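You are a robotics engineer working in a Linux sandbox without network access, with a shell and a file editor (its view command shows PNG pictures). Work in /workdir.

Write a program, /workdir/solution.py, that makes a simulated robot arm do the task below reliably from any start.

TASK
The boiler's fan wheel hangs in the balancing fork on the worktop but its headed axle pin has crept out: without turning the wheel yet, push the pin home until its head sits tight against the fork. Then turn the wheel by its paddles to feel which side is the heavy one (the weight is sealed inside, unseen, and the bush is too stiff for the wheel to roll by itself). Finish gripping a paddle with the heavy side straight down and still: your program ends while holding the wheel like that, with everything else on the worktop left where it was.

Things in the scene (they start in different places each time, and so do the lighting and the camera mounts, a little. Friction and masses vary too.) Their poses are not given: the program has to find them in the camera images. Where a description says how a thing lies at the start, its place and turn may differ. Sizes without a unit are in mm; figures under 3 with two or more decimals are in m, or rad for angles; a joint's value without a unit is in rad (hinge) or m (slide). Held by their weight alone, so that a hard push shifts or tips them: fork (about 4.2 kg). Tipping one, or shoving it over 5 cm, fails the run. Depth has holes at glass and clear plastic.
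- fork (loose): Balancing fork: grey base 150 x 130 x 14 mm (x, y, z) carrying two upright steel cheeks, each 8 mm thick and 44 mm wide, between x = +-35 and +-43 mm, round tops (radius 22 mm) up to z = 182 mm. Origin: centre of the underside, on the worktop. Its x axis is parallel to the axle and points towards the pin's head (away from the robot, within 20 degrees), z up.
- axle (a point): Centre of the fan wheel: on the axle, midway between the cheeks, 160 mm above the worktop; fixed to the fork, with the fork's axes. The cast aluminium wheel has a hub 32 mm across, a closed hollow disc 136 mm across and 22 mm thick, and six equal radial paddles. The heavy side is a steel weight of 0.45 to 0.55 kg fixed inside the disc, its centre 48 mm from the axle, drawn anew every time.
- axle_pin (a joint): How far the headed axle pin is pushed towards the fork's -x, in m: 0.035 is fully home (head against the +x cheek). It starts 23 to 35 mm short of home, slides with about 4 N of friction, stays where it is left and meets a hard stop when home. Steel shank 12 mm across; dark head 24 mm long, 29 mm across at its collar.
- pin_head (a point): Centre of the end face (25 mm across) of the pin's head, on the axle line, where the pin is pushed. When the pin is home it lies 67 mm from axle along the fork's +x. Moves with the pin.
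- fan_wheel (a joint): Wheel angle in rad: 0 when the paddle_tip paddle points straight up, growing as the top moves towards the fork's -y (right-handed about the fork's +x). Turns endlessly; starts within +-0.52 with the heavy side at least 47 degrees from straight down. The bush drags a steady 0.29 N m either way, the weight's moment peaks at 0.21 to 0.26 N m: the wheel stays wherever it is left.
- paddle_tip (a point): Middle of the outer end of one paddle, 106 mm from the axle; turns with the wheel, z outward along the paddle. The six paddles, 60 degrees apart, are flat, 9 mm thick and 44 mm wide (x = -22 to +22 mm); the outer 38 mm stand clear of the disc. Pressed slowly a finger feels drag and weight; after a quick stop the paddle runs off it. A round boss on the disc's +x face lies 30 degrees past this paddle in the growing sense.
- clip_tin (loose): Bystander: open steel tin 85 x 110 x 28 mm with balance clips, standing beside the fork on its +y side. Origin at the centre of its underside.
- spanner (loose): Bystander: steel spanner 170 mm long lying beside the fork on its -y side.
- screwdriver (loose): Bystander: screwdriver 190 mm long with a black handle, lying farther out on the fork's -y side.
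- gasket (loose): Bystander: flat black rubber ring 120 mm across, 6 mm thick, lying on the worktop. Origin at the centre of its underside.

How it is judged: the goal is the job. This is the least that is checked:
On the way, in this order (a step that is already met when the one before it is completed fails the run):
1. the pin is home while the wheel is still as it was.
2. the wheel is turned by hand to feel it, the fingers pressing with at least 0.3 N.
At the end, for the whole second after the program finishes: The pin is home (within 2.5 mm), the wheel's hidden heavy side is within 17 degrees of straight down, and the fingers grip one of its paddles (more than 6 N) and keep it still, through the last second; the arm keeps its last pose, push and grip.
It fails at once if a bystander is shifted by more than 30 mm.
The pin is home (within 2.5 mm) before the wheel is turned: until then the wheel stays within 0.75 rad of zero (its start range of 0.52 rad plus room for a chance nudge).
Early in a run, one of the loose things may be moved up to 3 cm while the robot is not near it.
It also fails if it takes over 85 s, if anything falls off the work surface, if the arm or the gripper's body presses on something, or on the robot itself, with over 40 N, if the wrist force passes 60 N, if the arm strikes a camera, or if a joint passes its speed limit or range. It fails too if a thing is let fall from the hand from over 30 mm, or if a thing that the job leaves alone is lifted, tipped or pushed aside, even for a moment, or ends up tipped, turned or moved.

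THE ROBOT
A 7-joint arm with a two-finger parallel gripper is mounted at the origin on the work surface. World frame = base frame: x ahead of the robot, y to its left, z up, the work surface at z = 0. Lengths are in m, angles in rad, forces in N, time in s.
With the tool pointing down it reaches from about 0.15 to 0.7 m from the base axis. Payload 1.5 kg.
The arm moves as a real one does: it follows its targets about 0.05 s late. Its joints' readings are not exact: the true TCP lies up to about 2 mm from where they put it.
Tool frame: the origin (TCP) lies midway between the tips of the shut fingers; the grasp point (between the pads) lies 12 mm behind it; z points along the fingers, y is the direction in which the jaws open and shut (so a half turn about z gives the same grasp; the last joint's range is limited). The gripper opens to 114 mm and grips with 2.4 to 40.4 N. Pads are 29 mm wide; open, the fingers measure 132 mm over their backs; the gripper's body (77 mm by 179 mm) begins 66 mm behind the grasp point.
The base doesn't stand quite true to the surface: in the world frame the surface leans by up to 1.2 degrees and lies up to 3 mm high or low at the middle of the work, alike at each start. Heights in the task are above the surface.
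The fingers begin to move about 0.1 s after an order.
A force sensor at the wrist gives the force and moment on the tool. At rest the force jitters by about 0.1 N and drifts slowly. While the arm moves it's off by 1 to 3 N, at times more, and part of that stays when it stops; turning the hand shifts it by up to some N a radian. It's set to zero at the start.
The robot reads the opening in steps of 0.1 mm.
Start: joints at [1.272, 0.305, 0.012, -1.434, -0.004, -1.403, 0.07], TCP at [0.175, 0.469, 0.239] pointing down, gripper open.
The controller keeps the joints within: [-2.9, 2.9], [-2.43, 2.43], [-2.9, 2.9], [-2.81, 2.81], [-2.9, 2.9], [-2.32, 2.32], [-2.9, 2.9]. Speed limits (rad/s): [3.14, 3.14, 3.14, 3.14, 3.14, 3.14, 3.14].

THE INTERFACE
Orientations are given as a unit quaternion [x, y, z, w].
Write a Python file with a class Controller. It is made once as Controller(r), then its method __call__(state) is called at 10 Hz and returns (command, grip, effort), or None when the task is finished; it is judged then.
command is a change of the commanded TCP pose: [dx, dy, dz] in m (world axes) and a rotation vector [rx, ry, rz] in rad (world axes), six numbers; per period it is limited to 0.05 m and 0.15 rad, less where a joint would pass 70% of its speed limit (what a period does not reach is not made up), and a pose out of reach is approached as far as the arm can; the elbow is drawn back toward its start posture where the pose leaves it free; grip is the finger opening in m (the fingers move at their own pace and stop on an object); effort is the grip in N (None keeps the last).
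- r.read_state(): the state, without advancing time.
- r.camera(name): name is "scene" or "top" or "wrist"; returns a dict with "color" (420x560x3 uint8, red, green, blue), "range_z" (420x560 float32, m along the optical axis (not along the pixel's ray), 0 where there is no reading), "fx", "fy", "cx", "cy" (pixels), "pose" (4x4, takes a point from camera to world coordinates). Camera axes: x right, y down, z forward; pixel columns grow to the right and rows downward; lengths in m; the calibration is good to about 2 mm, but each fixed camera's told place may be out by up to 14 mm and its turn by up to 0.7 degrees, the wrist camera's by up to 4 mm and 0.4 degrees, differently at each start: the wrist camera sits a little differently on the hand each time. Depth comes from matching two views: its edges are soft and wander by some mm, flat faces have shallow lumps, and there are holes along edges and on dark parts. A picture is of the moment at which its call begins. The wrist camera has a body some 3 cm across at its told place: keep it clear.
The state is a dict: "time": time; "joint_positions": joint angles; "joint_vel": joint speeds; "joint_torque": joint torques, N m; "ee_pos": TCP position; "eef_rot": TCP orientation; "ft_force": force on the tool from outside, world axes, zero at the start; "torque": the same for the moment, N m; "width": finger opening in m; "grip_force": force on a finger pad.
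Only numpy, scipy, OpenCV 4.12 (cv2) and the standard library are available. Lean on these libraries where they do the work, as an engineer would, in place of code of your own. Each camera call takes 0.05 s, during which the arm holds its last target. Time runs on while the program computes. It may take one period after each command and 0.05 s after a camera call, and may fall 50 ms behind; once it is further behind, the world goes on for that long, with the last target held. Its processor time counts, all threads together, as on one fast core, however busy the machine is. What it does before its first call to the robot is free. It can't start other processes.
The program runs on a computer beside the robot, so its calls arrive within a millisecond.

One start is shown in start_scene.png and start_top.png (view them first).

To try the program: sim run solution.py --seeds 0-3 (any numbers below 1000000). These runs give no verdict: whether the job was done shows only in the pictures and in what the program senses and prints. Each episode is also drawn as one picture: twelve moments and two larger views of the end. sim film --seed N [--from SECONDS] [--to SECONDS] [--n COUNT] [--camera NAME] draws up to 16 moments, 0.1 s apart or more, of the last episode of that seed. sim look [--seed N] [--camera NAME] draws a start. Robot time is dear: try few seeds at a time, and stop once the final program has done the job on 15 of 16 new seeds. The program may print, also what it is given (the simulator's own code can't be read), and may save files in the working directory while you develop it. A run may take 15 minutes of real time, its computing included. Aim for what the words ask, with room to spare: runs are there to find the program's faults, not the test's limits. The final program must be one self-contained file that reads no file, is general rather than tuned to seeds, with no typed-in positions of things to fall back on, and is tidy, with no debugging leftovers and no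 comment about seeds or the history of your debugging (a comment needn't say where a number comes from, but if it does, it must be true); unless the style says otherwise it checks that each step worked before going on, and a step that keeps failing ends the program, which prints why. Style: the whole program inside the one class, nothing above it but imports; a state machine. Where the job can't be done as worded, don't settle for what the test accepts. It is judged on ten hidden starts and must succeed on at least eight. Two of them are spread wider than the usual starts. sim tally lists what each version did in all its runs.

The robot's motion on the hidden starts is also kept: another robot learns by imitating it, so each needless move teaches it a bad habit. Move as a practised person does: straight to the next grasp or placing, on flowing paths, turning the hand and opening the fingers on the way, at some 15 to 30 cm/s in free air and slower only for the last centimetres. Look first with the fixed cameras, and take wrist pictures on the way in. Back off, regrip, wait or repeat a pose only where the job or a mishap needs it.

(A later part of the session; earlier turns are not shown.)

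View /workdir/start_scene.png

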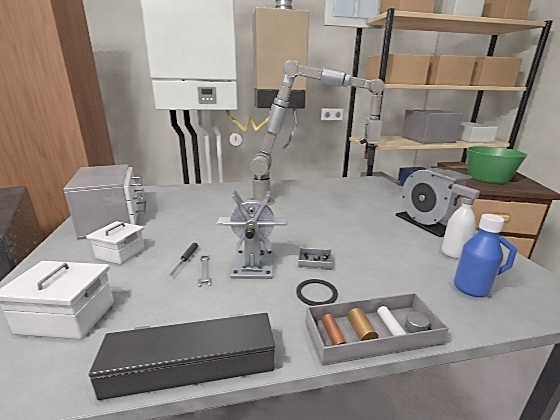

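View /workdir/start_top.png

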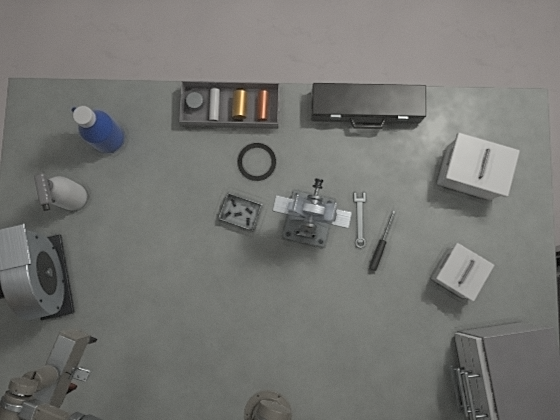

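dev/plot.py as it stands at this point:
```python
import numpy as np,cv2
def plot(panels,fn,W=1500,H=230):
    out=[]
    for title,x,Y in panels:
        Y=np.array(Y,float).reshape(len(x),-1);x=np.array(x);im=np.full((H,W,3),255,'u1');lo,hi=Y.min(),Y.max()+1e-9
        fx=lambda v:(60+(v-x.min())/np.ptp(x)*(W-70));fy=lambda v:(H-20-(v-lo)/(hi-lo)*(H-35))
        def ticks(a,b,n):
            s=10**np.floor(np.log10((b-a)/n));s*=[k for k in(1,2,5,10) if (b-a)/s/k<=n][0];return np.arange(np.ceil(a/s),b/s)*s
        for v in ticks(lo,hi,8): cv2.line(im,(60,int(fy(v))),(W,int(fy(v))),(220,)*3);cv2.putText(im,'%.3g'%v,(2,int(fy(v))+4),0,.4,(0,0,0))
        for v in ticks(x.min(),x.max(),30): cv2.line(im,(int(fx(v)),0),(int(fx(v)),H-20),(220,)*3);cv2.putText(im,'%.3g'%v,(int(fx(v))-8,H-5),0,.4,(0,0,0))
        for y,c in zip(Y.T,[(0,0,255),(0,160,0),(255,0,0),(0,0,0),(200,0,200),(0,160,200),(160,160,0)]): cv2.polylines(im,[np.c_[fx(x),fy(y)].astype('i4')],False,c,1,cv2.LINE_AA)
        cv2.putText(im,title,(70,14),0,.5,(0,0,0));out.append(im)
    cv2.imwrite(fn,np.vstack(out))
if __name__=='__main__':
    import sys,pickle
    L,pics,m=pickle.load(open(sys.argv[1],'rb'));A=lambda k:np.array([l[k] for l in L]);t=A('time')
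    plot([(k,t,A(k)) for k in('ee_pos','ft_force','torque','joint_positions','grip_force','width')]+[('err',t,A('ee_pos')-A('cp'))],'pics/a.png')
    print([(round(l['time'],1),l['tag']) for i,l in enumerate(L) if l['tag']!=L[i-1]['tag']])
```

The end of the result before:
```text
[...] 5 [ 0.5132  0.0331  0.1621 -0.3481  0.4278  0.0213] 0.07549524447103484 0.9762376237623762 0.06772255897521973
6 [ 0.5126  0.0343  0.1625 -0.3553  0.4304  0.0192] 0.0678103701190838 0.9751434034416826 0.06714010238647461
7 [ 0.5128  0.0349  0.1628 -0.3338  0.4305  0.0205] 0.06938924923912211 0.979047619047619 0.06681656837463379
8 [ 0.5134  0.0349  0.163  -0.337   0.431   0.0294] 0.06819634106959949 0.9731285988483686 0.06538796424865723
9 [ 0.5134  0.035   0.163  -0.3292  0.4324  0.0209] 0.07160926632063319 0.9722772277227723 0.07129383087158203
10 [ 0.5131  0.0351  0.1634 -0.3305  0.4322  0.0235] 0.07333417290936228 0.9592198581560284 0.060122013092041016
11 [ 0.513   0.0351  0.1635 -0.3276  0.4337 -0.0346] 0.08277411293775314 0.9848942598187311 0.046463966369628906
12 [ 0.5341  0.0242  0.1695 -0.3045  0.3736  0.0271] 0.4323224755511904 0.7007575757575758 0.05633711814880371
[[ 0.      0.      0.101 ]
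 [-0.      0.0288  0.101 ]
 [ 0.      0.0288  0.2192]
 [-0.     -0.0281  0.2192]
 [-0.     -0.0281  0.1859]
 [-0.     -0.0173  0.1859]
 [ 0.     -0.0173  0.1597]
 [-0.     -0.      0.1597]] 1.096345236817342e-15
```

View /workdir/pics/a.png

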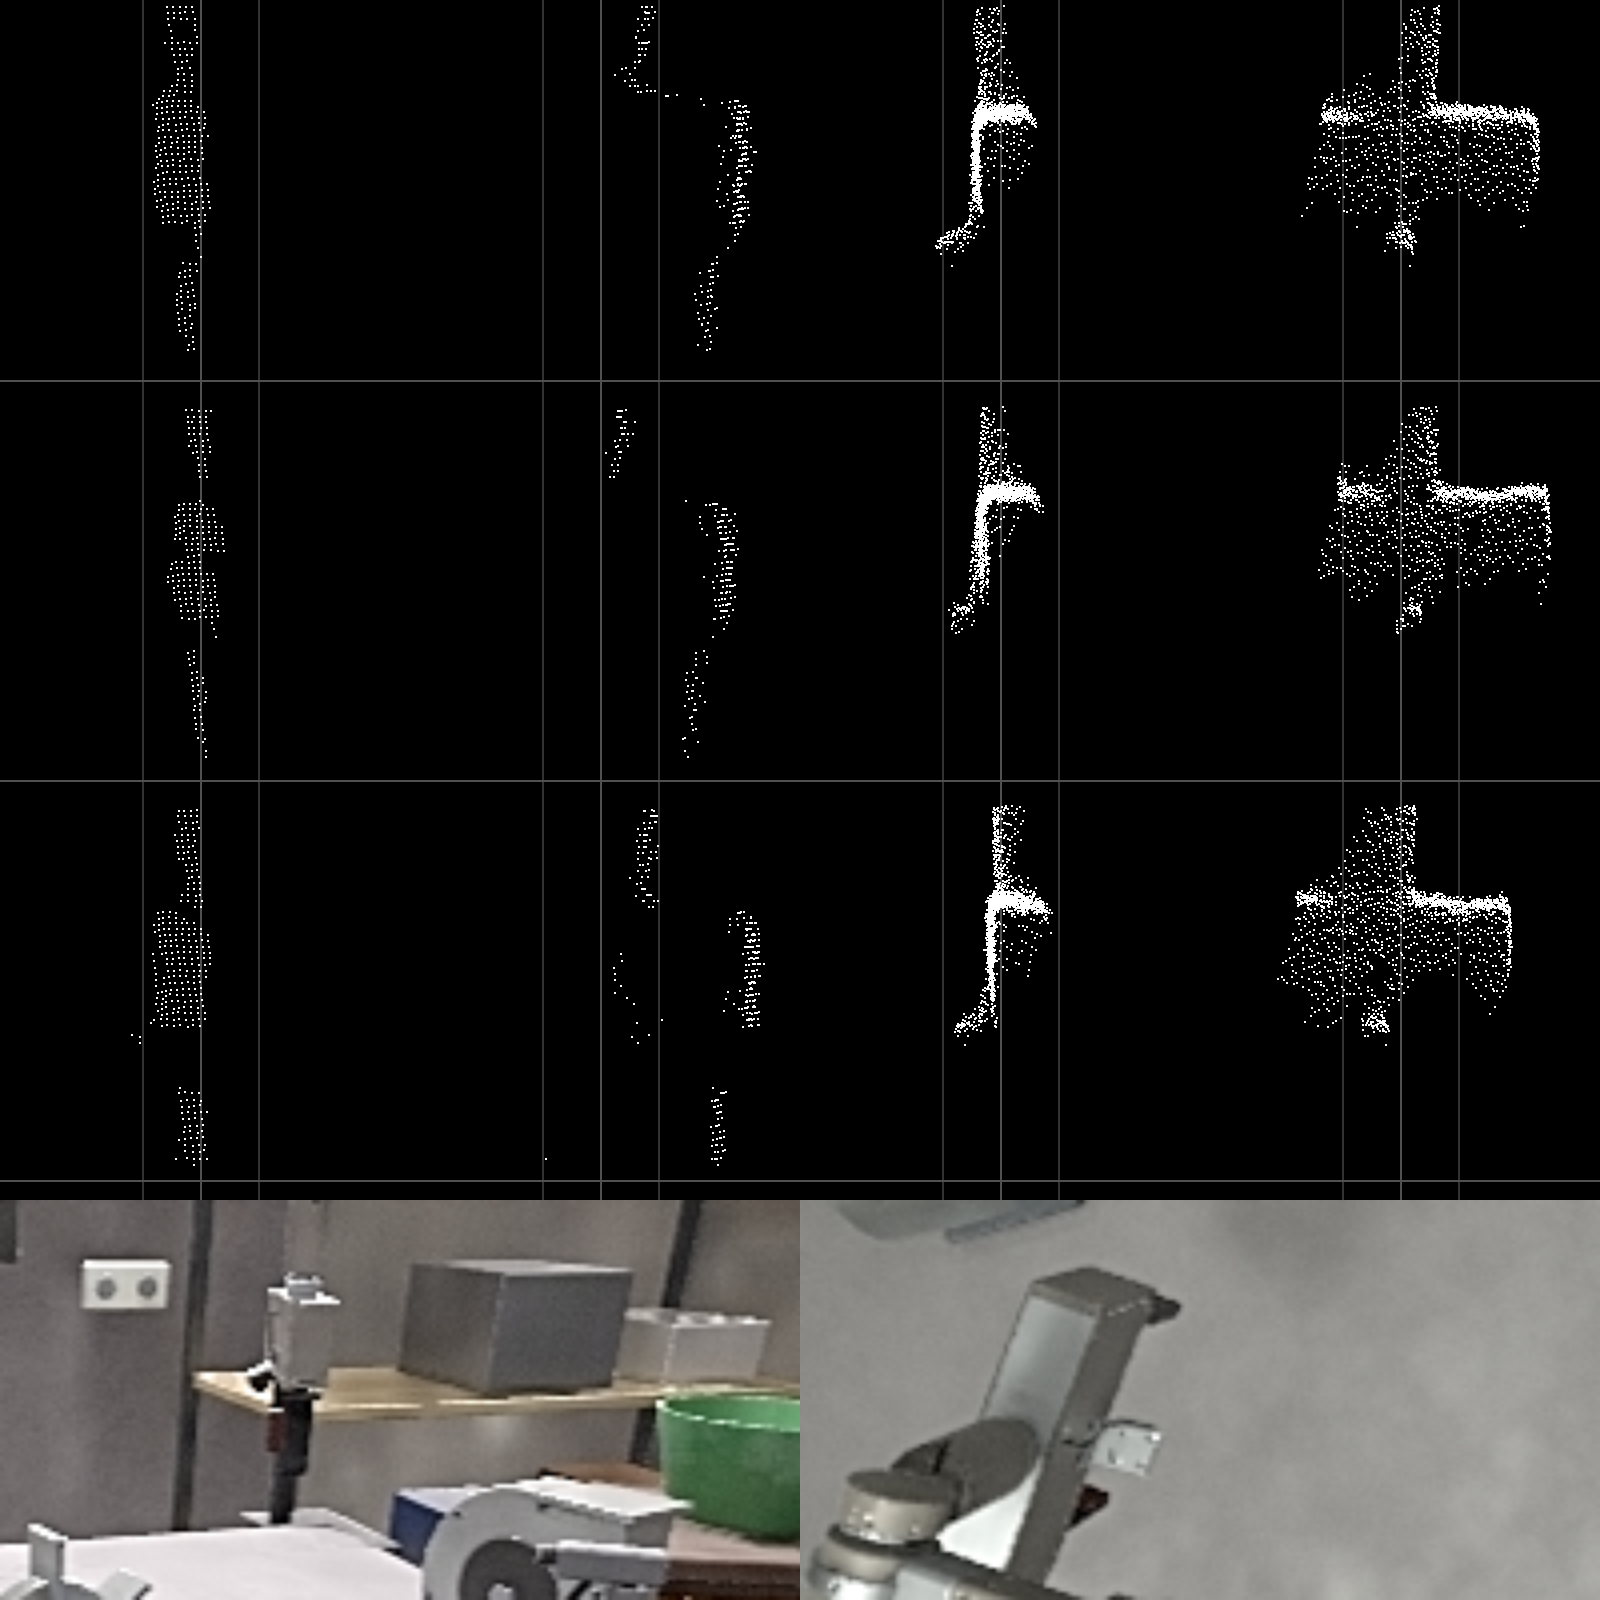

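```bash
cd /workdir; cat > solution.py <<'E'
import cv2
import numpy as np
from scipy.optimize import least_squares
from scipy.spatial.transform import Rotation


class Controller:
    """Seats the axle pin, feels for the wheel's heavy side and holds that side down.

    A state machine: self.state is the method run each period. A state moves the
    reference pose (self.pos, self.rot), and __call__ makes the arm follow it.

    locate -> approach -> descend -> push_pin -> go_to_paddle -> inspect -> stroke
    -> (further strokes as needed) -> go_to_grip -> close -> align -> hold

    "Local" points are in the fork's axes, with the origin at the wheel's centre.
    A stroke turns the wheel in a sense (+1 or -1); a paddle's "lead" is its angle
    from straight up, counted in that sense.
    """

    # Fork, wheel and pin
    AXLE_HEIGHT = 0.160
    TIP_RADIUS = 0.106
    PADDLE_HALF = 0.0045
    PADDLE_STEP = np.pi / 3
    PIN_HOME = 0.067
    PIN_TRAVEL = 0.035
    DRAG = 0.29
    WEIGHT_MOMENT = 0.235

    # Robot
    DT = 0.1
    LAG = 0.055
    SHOULDER = np.array([0.0, 0.0, 0.202])
    HAND_LENGTH = 0.319      # wrist centre to TCP
    WRIST_REACH = 0.798      # shoulder to wrist centre, elbow still a little bent
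    SENSOR_LEVER = 0.19      # force sensor to TCP
    FINGER_HALF_WIDTH = 0.013
    FINGER_THICKNESS = 0.009

    # Motion
    TRAVEL_SPEED = 0.28
    ACCEL = 0.6
    TURN_RATE = 0.8
    PIN_LEAN = 0.17          # keeps the gripper's body off the paddles at the pin
    CLEAR_RADIUS = 0.135     # the TCP passes over the paddles on this circle
    STROKE_DEPTH = 0.016     # overlap of fingers and paddle in a stroke
    STROKE_GAP = 0.011       # air between fingers and paddle before a stroke
    STROKE_LEAD = 0.84       # a stroke stays within this angle of straight up
    FEEL_RATE = 0.4
    STROKE_RATE = 0.6
    GRIP_RADIUS = 0.083
    GRIP_TILT = 0.62         # a gripped paddle stays within this angle of straight up
    LAST_TURN = 0.14         # left by the strokes for the gripping hand to make
    OPENING = 0.036

    # Forces and patience
    SEAT_FORCE = 9.0
    BLOCKED_FORCE = 14.0
    GRIP_EFFORT = 16.0
    MAX_TRIES = 3
    MAX_STROKES = 9
    TIME_LIMIT = 82.0

    def __init__(self, r):
        self.r = r
        self.now = r.read_state()
        self.pos = np.array(self.now["ee_pos"])
        self.rot = Rotation.from_quat(self.now["eef_rot"])
        self.step = np.zeros(6)      # last change of the reference pose
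        self.opening = self.now["width"]
        self.path = []
        self.axle = self.fork = None
        self.wheel = 0.0             # angle of one paddle, not wrapped
        self.goal = None             # self.wheel with the heavy side down
        self.felt = []               # (wheel angle, sense, moment about the axle)
        self.tare = np.zeros(6)
        self.readings = []           # wrenches since the present state began
        self.sense = 1
        self.paddle = 0.0            # angle of the worked paddle less self.wheel
        self.strokes = 0
        self.failures = {}
        self.state = self.locate

    def __call__(self, state):
        self.now = state
        self.readings.append(np.r_[state["ft_force"], state["torque"]])
        pos, rot = self.pos, self.rot
        correction = self.correction()
        if state["time"] > self.TIME_LIMIT:
            self.stop("out of time")
        else:
            self.state()
        if self.state is None:
            return None
        self.step = np.r_[self.pos - pos, (self.rot * rot.inv()).as_rotvec()]
        return self.step + correction, self.opening, self.GRIP_EFFORT

    # ------------------------------------------------------------------ states

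    def locate(self):
        """Find the fork from above and set off for a point that overlooks it."""
        if not self.look_from_top():
            self.retry("the top camera does not show the wheel")
            return
        view = self.world([-0.01, 0.07, 0.145])
        climb = np.r_[(self.pos[:2] + view[:2]) / 2, view[2]]
        self.opening = 0.0
        self.plan([climb, view], self.hand(), blend=0.2, end_speed=0.16)
        self.enter(self.approach)

    def approach(self):
        """Take a wrist picture in passing, then curve down behind the pin's head."""
        if self.follow():
            return
        if self.look_from_wrist() is not None:
            self.head_for_pin(self.local(self.pos)[2] - 0.01)
        else:
            self.retry("the wrist camera does not show the wheel")

    def descend(self):
        if self.blocked():
            self.start_over("the hand met something on its way to the pin")
        elif not self.follow():
            self.tare = np.median(self.readings, axis=0)
            self.enter(self.push_pin)
            self.push_pin()

    def push_pin(self):
        """Slide the pin in with the edge of the shut fingers until it meets its stop."""
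        seat = self.PIN_HOME + self.FINGER_HALF_WIDTH
        to_go = self.local(self.now["ee_pos"])[0] - seat
        push = self.wrench()[0][0]
        if to_go < 0.008 and push > self.SEAT_FORCE:
            start = self.choose_stroke(-1 if self.wrap(self.wheel, self.PADDLE_STEP) > 0 else 1)
            away = [[seat + 0.014, 0, 0.012], [seat + 0.010, start[1], start[2]], start]
            self.plan(self.world(away), self.hand(), blend=0.045)
            self.enter(self.go_to_paddle)
            self.follow()
        elif self.blocked() or to_go < -0.010:
            self.start_over("the pin's stop was not felt where it should be")
        else:
            speed = np.interp(to_go, [0.005, 0.014], [0.008, 0.045])
            x = self.local(self.pos)[0] - speed * self.DT
            self.place(self.world([x, 0, -0.005]), self.hand(lean=self.PIN_LEAN))

    def go_to_paddle(self):
        if self.blocked():
            self.start_over("the hand met something on its way to a paddle")
        elif not self.follow():
            self.enter(self.inspect)

    def inspect(self):
        """Beside the paddle: check pin and wheel by eye and zero the force sensor."""
        if len(self.readings) == 1:
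            pin_end = self.look_from_wrist()
            if pin_end is None:
                self.start_over("the wrist camera does not show the wheel")
            elif pin_end > self.PIN_HOME + 0.003:
                self.start_over("the pin's head stands off the fork")
        elif len(self.readings) == 3:
            self.tare = np.mean(self.readings[1:], axis=0)
            self.lead = self.sense * (self.wheel + self.paddle)
            self.gap = self.sense * (self.local(self.pos) - self.stroke_point(self.lead))[1]
            self.speed = 0.0
            self.first_lead = self.lead
            self.samples = []
            self.enter(self.stroke)
            self.stroke()

    def stroke(self):
        """Push a paddle over the top with the back of a finger, feeling the moment."""
        lead, moment = self.feel()
        if lead > self.first_lead:
            self.wheel = self.sense * lead - self.paddle
        if lead > self.first_lead + 0.09:
            self.samples.append((self.wheel, self.sense, moment))
        end = self.STROKE_LEAD
        if self.goal is not None:
            end = min(end, self.sense * (self.goal + self.paddle) - self.LAST_TURN)
        if self.blocked():
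            self.start_over("the wheel does not give way")
        elif self.lead >= end:
            self.finish_stroke()
        else:
            rate = self.FEEL_RATE if self.goal is None else self.STROKE_RATE
            self.speed = min(rate, self.speed + 0.25, 0.15 + 4 * (end - self.lead))
            travel = self.speed * self.DT * self.TIP_RADIUS
            closing = np.clip(self.gap, -travel, travel)
            self.gap -= closing
            self.lead = min(end, self.lead + (travel - closing) / self.TIP_RADIUS)
            self.place(self.world(self.stroke_point(self.lead, self.gap)), self.hand())

    def go_to_grip(self):
        if np.linalg.norm(self.local(self.pos)[1:]) > self.TIP_RADIUS:
            self.opening = self.OPENING
        if self.blocked():
            self.start_over("the hand met something on its way to the grip")
        elif not self.follow():
            self.opening = 0.0
            self.enter(self.close)

    def close(self):
        if len(self.readings) == 2:
            self.tare = np.mean(self.readings, axis=0)
        if self.gripping():
            turn = self.goal - self.wheel
            periods = int(np.ceil(1.5 * abs(turn) / self.STROKE_RATE / self.DT)) + 2
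            angles = self.wheel + turn * self.ease(np.linspace(0, 1, periods + 1)[1:])
            self.path = list(angles)
            self.enter(self.align)
        elif len(self.readings) > 15:
            self.start_over("the fingers did not close on the paddle")

    def align(self):
        """Turn the gripped paddle the rest of the way."""
        if self.blocked():
            self.start_over("the gripped wheel does not give way")
        elif self.path:
            self.wheel = self.path.pop(0)
            angle = self.wheel + self.paddle
            self.place(self.world(self.polar(self.GRIP_RADIUS, angle)), self.hand(tilt=angle))
        else:
            self.enter(self.hold)

    def hold(self):
        """End once the hand has come to rest with the paddle in its grip."""
        if len(self.readings) < 4:
            return
        if self.gripping():
            print("Done: pin home, holding the wheel with its heavy side down.")
            self.state = None
        else:
            self.start_over("the paddle slipped from the grip")

    # ------------------------------------------------------------- transitions

    def enter(self, state):
        self.state = state
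        self.readings = []

    def stop(self, why):
        print(f"Giving up: {why}.")
        self.state = None

    def retry(self, why):
        """Count a failure; the same one too often ends the program."""
        self.failures[why] = self.failures.get(why, 0) + 1
        if self.failures[why] >= self.MAX_TRIES:
            self.stop(why)
        else:
            print(f"Trying again: {why}.")

    def start_over(self, why):
        self.stop(why)

    def head_for_pin(self, height):
        x = self.PIN_HOME + self.PIN_TRAVEL + self.FINGER_HALF_WIDTH + 0.010
        self.plan(self.world([[x, 0, height], [x, 0, -0.005]]),
                  self.hand(lean=self.PIN_LEAN), blend=0.11)
        self.enter(self.descend)
        self.follow()

    def choose_stroke(self, sense):
        """Pick the paddle with the longest run; return the local point behind it."""
        rearmost = -self.STROKE_LEAD - 0.06
        lead = rearmost + (sense * self.wheel - rearmost) % self.PADDLE_STEP
        self.sense = sense
        self.paddle = sense * lead - self.wheel
        return self.stroke_point(lead, self.STROKE_GAP)

    def finish_stroke(self):
        self.strokes += 1
        self.felt += self.samples
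        self.goal = self.estimate_goal()
        self.next_move()

    def next_move(self):
        """Go for the grip if one paddle can make the remaining turn, else stroke again."""
        here = self.local(self.pos)
        lift = self.above(here[1] + self.sense * 0.012)
        turn = self.goal - self.wheel
        middle = self.wrap(self.wheel + turn / 2, self.PADDLE_STEP)
        if abs(middle) + abs(turn) / 2 <= self.GRIP_TILT or abs(turn) < 2 * self.LAST_TURN:
            angle = middle - turn / 2
            self.paddle = angle - self.wheel
            route = self.over_wheel(lift, self.polar(self.CLEAR_RADIUS, angle))
            self.plan(self.world(route + [self.polar(self.GRIP_RADIUS, angle)]), self.hand(tilt=angle))
            self.enter(self.go_to_grip)
        else:
            start = self.choose_stroke(1 if turn > 0 else -1)
            route = self.over_wheel(lift, self.above(start[1]))
            self.plan(self.world(route + [start]), self.hand())
            self.enter(self.go_to_paddle)
        self.follow()

    # ----------------------------------------------------------------- feeling

    def wrench(self):
        """Force and moment at the sensor, less the tare, in the fork's axes."""
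        raw = np.r_[self.now["ft_force"], self.now["torque"]] - self.tare
        return self.fork.inv().apply(raw.reshape(2, 3))

    def blocked(self):
        return np.linalg.norm(self.wrench()[0]) > self.BLOCKED_FORCE

    def gripping(self):
        return (abs(self.now["width"] - 2 * self.PADDLE_HALF) < 0.004
                and self.now["grip_force"] > 0.6 * self.GRIP_EFFORT)

    def contact(self, lead):
        """Where an upright finger touches a paddle: (ahead of, above) the axle.

        Before the top it meets the paddle's end; past it, its tip is on the face.
        """
        radius = self.TIP_RADIUS - self.STROKE_DEPTH * (lead > 0)
        return (radius * np.sin(lead) - self.PADDLE_HALF * np.cos(lead),
                radius * np.cos(lead) + self.PADDLE_HALF * np.sin(lead))

    def stroke_point(self, lead, gap=0.0):
        """Local TCP that puts the shut fingers `gap` behind the paddle."""
        ahead, up = self.contact(lead)
        return np.array([0.0, -self.sense * (ahead - self.FINGER_THICKNESS - gap),
                         up - self.STROKE_DEPTH * (lead <= 0)])

    def feel(self):
        """Lead of the pushed paddle and the moment the finger puts on the wheel."""
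        _, y, z = self.local(self.now["ee_pos"])
        ahead = -self.sense * y + self.FINGER_THICKNESS
        if ahead > -self.PADDLE_HALF:
            up = z
        else:
            up = np.sqrt(max(self.TIP_RADIUS ** 2 - ahead ** 2, 0.0))
        lead = np.arctan2(ahead, up) + np.arcsin(self.PADDLE_HALF / np.hypot(ahead, up))
        force, torque = self.wrench()
        # The sideways force is taken from the moment, which is far less noisy.
        offset = -self.sense * self.FINGER_THICKNESS
        side = (torque[0] - offset * force[2]) / (z + self.SENSOR_LEVER - up)
        return lead, up * side + self.sense * ahead * force[2]

    def estimate_goal(self):
        """Fit moment = drag + weight * sin(wheel - goal) to all that was felt."""
        wheel, sense, moment = np.array(self.felt).T

        def misfit(p):
            goal, weight, drag = p
            error = sense * drag + weight * np.sin(wheel - goal) - moment
            return np.r_[error / 0.03, (weight - self.WEIGHT_MOMENT) / 0.015, (drag - self.DRAG) / 0.01]

        starts = [(g, self.WEIGHT_MOMENT, self.DRAG) for g in np.linspace(-np.pi, np.pi, 36)]
        fit = least_squares(misfit, min(starts, key=lambda p: np.abs(misfit(p)).sum()), loss="soft_l1")
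        return self.wheel + self.wrap(fit.x[0] - self.wheel, 2 * np.pi)

    # ------------------------------------------------------------------ seeing

    @staticmethod
    def points(shot, mask):
        v, u = np.nonzero(mask)
        rays = np.c_[(u - shot["cx"]) / shot["fx"], (v - shot["cy"]) / shot["fy"], np.ones(len(u))]
        return (rays * shot["range_z"][v, u, None]) @ shot["pose"][:3, :3].T + shot["pose"][:3, 3]

    def surface_distance(self, model, points):
        """Signed distance to wheel and cheeks; model = axle (3), fork's yaw, wheel angle."""
        def solid(*sides):
            sides = np.array(sides)
            return np.linalg.norm(np.maximum(sides, 0), axis=0) + np.minimum(sides.max(axis=0), 0)

        dx, dy, z = (points - model[:3]).T
        cos, sin = np.cos(model[3]), np.sin(model[3])
        x, y = np.abs(cos * dx + sin * dy), cos * dy - sin * dx
        r = np.hypot(y, z)
        off = self.wrap(np.arctan2(-y, z) - model[4], self.PADDLE_STEP)
        paddles = solid(r * np.cos(off) - self.TIP_RADIUS,
                        np.abs(r * np.sin(off)) - self.PADDLE_HALF, x - 0.022)
        disc = solid(r - 0.068, x - 0.011)
        hub = solid(r - 0.016, x - 0.030)
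        cheeks = solid(np.hypot(y, np.maximum(z, 0)) - 0.022, np.abs(x - 0.039) - 0.004)
        return np.min([paddles, disc, hub, cheeks], axis=0)

    def fit_model(self, model, points, shot, tolerance):
        """Fit the model to depth points; return it and the share of points it explains."""
        points = points[::len(points) // 450 + 1]
        count = len(points)
        # The air in front of each point must stay empty, or hidden faces would match too.
        rays = shot["pose"][:3, 3] - points
        probes = np.vstack([points, points + 0.006 * rays / np.linalg.norm(rays, axis=1)[:, None]])

        def misfit(m):
            distance = self.surface_distance(m, probes)
            return np.r_[distance[:count], 2 * np.minimum(distance[count:], 0)]

        for loss, scale in (("soft_l1", 0.006), ("cauchy", tolerance)):
            fit = least_squares(misfit, model, loss=loss, f_scale=scale,
                                x_scale=[1, 1, 1, 12, 12], max_nfev=8)
            model = fit.x
        return model, np.mean(np.abs(fit.fun[:count]) - fit.fun[count:] < tolerance)

    def adopt(self, model):
        self.axle = model[:3]
        self.fork = Rotation.from_euler("z", model[3])
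        self.wheel += self.wrap(model[4] - self.wheel, self.PADDLE_STEP)

    def look_from_top(self):
        """Try the model on each raised patch of about the wheel's size; keep the best."""
        shot = self.r.camera("top")
        depth = shot["range_z"]
        cloud = self.points(shot, np.ones(depth.shape, bool)).reshape(*depth.shape, 3)
        raised = ((depth > 0) & (np.abs(cloud[..., 2] - 0.21) < 0.085)
                  & (np.abs(np.hypot(cloud[..., 0], cloud[..., 1]) - 0.5) < 0.32))
        count, labels, stats, _ = cv2.connectedComponentsWithStats(
            cv2.dilate(raised.astype(np.uint8), np.ones((3, 3), np.uint8)))
        fits = []
        for label in range(1, count):
            if stats[label, cv2.CC_STAT_AREA] < 300:
                continue
            patch = cloud[raised & (labels == label)]
            centre, size, _ = cv2.minAreaRect(patch[:, :2].astype(np.float32))
            across = np.linalg.eigh(np.cov(patch[:, :2].T))[1][:, 0]
            yaw = self.wrap(np.arctan2(across[1], across[0]), np.pi)
            if 0.15 < max(size) < 0.27 and abs(yaw) < 0.9:
                start = np.r_[np.median(patch[:, :2], axis=0), self.AXLE_HEIGHT, yaw]
                fits += [self.fit_model(np.r_[start, angle], patch, shot, 0.005)
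                         for angle in (-0.35, 0.0, 0.35)]
        model, share = max(fits, key=lambda fit: fit[1], default=(None, 0.0))
        if share < 0.5:
            return False
        self.adopt(np.r_[model[:2], self.AXLE_HEIGHT, model[3:]])
        return True

    def look_from_wrist(self):
        """Refine fork and wheel; return the local x of the pin's end, None on failure."""
        shot = self.r.camera("wrist")
        depth, kernel = shot["range_z"], np.ones((3, 3), np.uint8)
        nearest = cv2.erode(depth, kernel)
        smooth = (nearest > 0) & (cv2.dilate(depth, kernel) - nearest < 0.008)
        smooth[1::2] = smooth[:, 1::2] = False
        cloud = self.points(shot, smooth)
        x, y, z = Rotation.from_quat(self.now["eef_rot"]).inv().apply(cloud - self.now["ee_pos"]).T
        hand = (z < -0.07) | ((z < 0.008) & (np.abs(x) < 0.022)
                              & (np.abs(y) < self.now["width"] / 2 + 0.018))
        x, y, z = self.local(cloud).T
        cloud = cloud[~hand & (np.abs(x) < 0.16) & (np.abs(y) < 0.16) & (z > -0.06) & (z < 0.125)]
        if len(cloud) < 200:
            return None
        yaw = self.fork.as_rotvec()[2]
        for axle, turn in self.guesses(cloud):
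            body = cloud[self.fork.inv().apply(cloud - axle)[:, 0] < 0.043]
            model, share = self.fit_model(np.r_[axle, yaw, self.wheel + turn], body, shot, 0.002)
            if share > 0.8:
                self.adopt(model)
                x, y, z = self.local(cloud).T
                on_axle = np.sort(x[np.hypot(y, z) < 0.02])
                return on_axle[-3] if len(on_axle) >= 3 else None
        return None

    def guesses(self, cloud):
        """Starts for the wrist fit: the last known pose, then poses of a moved fork."""
        yield self.axle, 0.0
        x, y, z = self.local(cloud).T
        middle = np.median(x)
        along_axle = (np.abs(x - middle) > 0.033) & (z > -0.01)
        axle = self.world([middle, np.median(y[along_axle] if along_axle.any() else y), 0])
        for turn in (0.0, -0.35, 0.35):
            yield axle, turn

    # ---------------------------------------------------------------- geometry

    @staticmethod
    def wrap(angle, period):
        return (angle + period / 2) % period - period / 2

    @staticmethod
    def ease(share):
        share = np.clip(share, 0, 1)
        return share * share * (3 - 2 * share)

    @staticmethod
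    def polar(radius, angle):
        return np.array([0.0, -radius * np.sin(angle), radius * np.cos(angle)])

    def world(self, point):
        return self.axle + self.fork.apply(point)

    def local(self, point):
        return self.fork.inv().apply(point - self.axle)

    def hand(self, tilt=0.0, lean=0.0):
        """Fingers down, jaws across the axle; tilted with the wheel or leaning off it."""
        return self.fork * Rotation.from_euler("xy", [np.pi + tilt, lean])

    def above(self, y):
        return np.array([0.0, y, np.sqrt(max(self.CLEAR_RADIUS ** 2 - y ** 2, 0.0))])

    def over_wheel(self, first, last):
        """Local corners between two points on the clear circle."""
        a, b = (np.arctan2(-point[1], point[2]) for point in (first, last))
        return [self.polar(self.CLEAR_RADIUS, angle)
                for angle in np.linspace(a, b, 2 + int(abs(b - a) / 0.75))]

    # ------------------------------------------------------------------ moving

    def plan(self, corners, rot, blend=0.03, end_speed=0.0):
        """Lay a timed path through rounded corners, turning the hand on the way."""
        corners = np.vstack([self.pos, corners])
        t = np.linspace(0, 1, 25)[:, None]
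        curve = [corners[:1]]
        for before, corner, after in zip(corners, corners[1:], corners[2:]):
            a, b = (leg * min(0.5, blend / (np.linalg.norm(leg) + 1e-9))
                    for leg in (before - corner, after - corner))
            curve.append(corner + (1 - t) ** 2 * a + t ** 2 * b)
        curve = np.vstack(curve + [corners[-1:]])
        along = np.r_[0, np.cumsum(np.linalg.norm(np.diff(curve, axis=0), axis=1) + 1e-9)]

        def at(distance):
            return np.column_stack([np.interp(distance, along, axis) for axis in curve.T])

        s, ds = np.linspace(0, along[-1], 80, retstep=True)
        turn = (rot * self.rot.inv()).as_rotvec()
        turned = self.ease(s / (0.88 * s[-1]))
        bend = np.linalg.norm(np.gradient(np.gradient(at(s), ds, axis=0), ds, axis=0), axis=1)
        speed = np.minimum(np.sqrt(1.5 * self.ACCEL / (bend + 1e-6)),
                           self.TURN_RATE / (np.linalg.norm(turn) * np.gradient(turned, ds) + 1e-6))
        speed = np.minimum(speed, self.TRAVEL_SPEED)
        speed[0] = max(0.0, self.step[:3] @ (at(s[1:2])[0] - self.pos) / ds / self.DT)
        speed[-1] = end_speed
        speed = np.sqrt(np.min(speed ** 2 + 2 * self.ACCEL * np.abs(s[:, None] - s), axis=1))
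        time = np.r_[0, np.cumsum(2 * ds / (speed[1:] + speed[:-1]))]
        ticks = np.linspace(0, time[-1], int(np.ceil(time[-1] / self.DT)) + 1)[1:]
        self.path = [(pos, Rotation.from_rotvec(share * turn) * self.rot)
                     for pos, share in zip(at(np.interp(ticks, time, s)), np.interp(ticks, time, turned))]

    def follow(self):
        """Take the path's next pose; False when none is left."""
        if not self.path:
            return False
        self.place(*self.path.pop(0))
        return True

    def place(self, pos, rot):
        """Set the reference pose, pitching the fingers outward if the arm is too short."""
        pitched = rot * Rotation.from_rotvec(np.outer(np.linspace(0, 0.5, 251), [0, 1, 0]))
        wrists = pos - pitched.apply([0, 0, self.HAND_LENGTH])
        excess = np.linalg.norm(wrists - self.SHOULDER, axis=1) - self.WRIST_REACH
        self.pos, self.rot = pos, pitched[int(np.argmin(np.maximum(excess, 0)))]

    def correction(self):
        """Pose change that takes up the arm's tracking error, or yields in a grip."""
        if self.state in (self.push_pin, self.close, self.align, self.hold):
            return np.zeros(6)
        turn = self.rot * Rotation.from_quat(self.now["eef_rot"]).inv()
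        error = np.r_[self.pos - self.now["ee_pos"], turn.as_rotvec()] - self.step * self.LAG / self.DT
        return 0.15 * np.clip(error, -0.03, 0.03)
E
cat > dev/wrap.py <<'E'

import pickle
_C=Controller
np.set_printoptions(precision=4,suppress=True,linewidth=160)
class Controller(_C):
    def __init__(s,r):
        s.log=[];s.pics=[];s.key=None;o=s
        class RR:
            def read_state(_):return r.read_state()
            def camera(_,n):
                c=r.camera(n);o.pics.append(dict(c,st=o.now,name=n))
                if o.key is None:o.key=int(c['pose'][0,3]*1e7)
                return c
        super().__init__(RR())
    def fit_model(s,*a):
        o=super().fit_model(*a);print('  fit %.1f'%s.now['time'],o[0],round(o[1],2));return o
    def look_from_wrist(s,*a,**k):
        w=s.wheel;o=super().look_from_wrist(*a,**k);print('  pin',o,'wheel was %.3f now %.3f'%(w,s.wheel));return o
    def estimate_goal(s):
        o=super().estimate_goal();print('  goal',o,'wheel %.3f'%s.wheel);return o
    def __call__(s,st):
        tag=s.state.__name__;e=dict(st,tag=tag,cp=s.pos.copy(),cq=s.rot.as_quat())
        o=super().__call__(st)
        if s.axle is not None:s.log.append(dict(e,axle=s.axle.copy(),yaw=s.fork.as_rotvec()[2],tare=s.tare.copy(),wheel=s.wheel,sense=s.sense,goal=s.goal))
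        if o is None:
            print('key',s.key);pickle.dump((s.log,s.pics,s.felt),open(f'/workdir/data/r_{s.key}.pkl','wb'))
        return o
E
cat > dev/pl.py <<'E'
from plot import *
import sys,pickle
from scipy.spatial.transform import Rotation as R
L,pics,felt=pickle.load(open(f'data/r_{sys.argv[1]}.pkl','rb'));A=lambda k:np.array([l[k] for l in L]);t=A('time');F=R.from_euler('z',A('yaw')).inv()
P=[('local',t,F.apply(A('ee_pos')-A('axle')).clip(-.15,.16)),('F',t,F.apply(A('ft_force'))),('M',t,F.apply(A('torque'))),('grip,width',t,np.c_[A('grip_force'),A('width').clip(0,.04)*1000]),('err',t,F.apply(A('ee_pos')-A('cp'))),('q',t,A('joint_positions'))]
if felt:f=np.array(felt);P.append(('felt',f[:,0],f[:,2]-.29*f[:,1]))
plot(P,'pics/a.png')
print([(round(l['time'],1),l['tag']) for i,l in enumerate(L) if l['tag']!=L[i-1]['tag']])
E
cat solution.py dev/wrap.py > dev/run.py; sim run dev/run.py --seeds 0; python3 dev/pl.py 4100512
```

View /workdir/pics/a.png

```text
seed 0: ran (8.76 s, 0.06 s of it while the program computed)
  peaks (forces smoothed over 0.04 s; joint_speed as a share of its limit): {'wrist_N': 9.66, 'joint_speed': 0.29}
  printed:
      fit 0.0 [ 0.5263  0.0348  0.1657 -0.3836 -0.6366] 0.66
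      fit 0.0 [ 0.5262  0.036   0.1656 -0.382   0.4077] 0.66
      fit 0.0 [ 0.5261  0.0349  0.1656 -0.3805  0.4088] 0.67
      fit 3.0 [ 0.5134  0.0349  0.1626 -0.3433  0.4325] 0.99
      pin 0.08886329656325051 wheel was 0.409 now 0.432
    Giving up: the pin's stop was not felt where it should be.
    key 4100512
seed 0 drawn, picture: /workdir/pics/film_8_0.png
1 run
[(0.0, 'locate'), (0.2, 'approach'), (3.2, 'descend'), (4.5, 'push_pin')]
```

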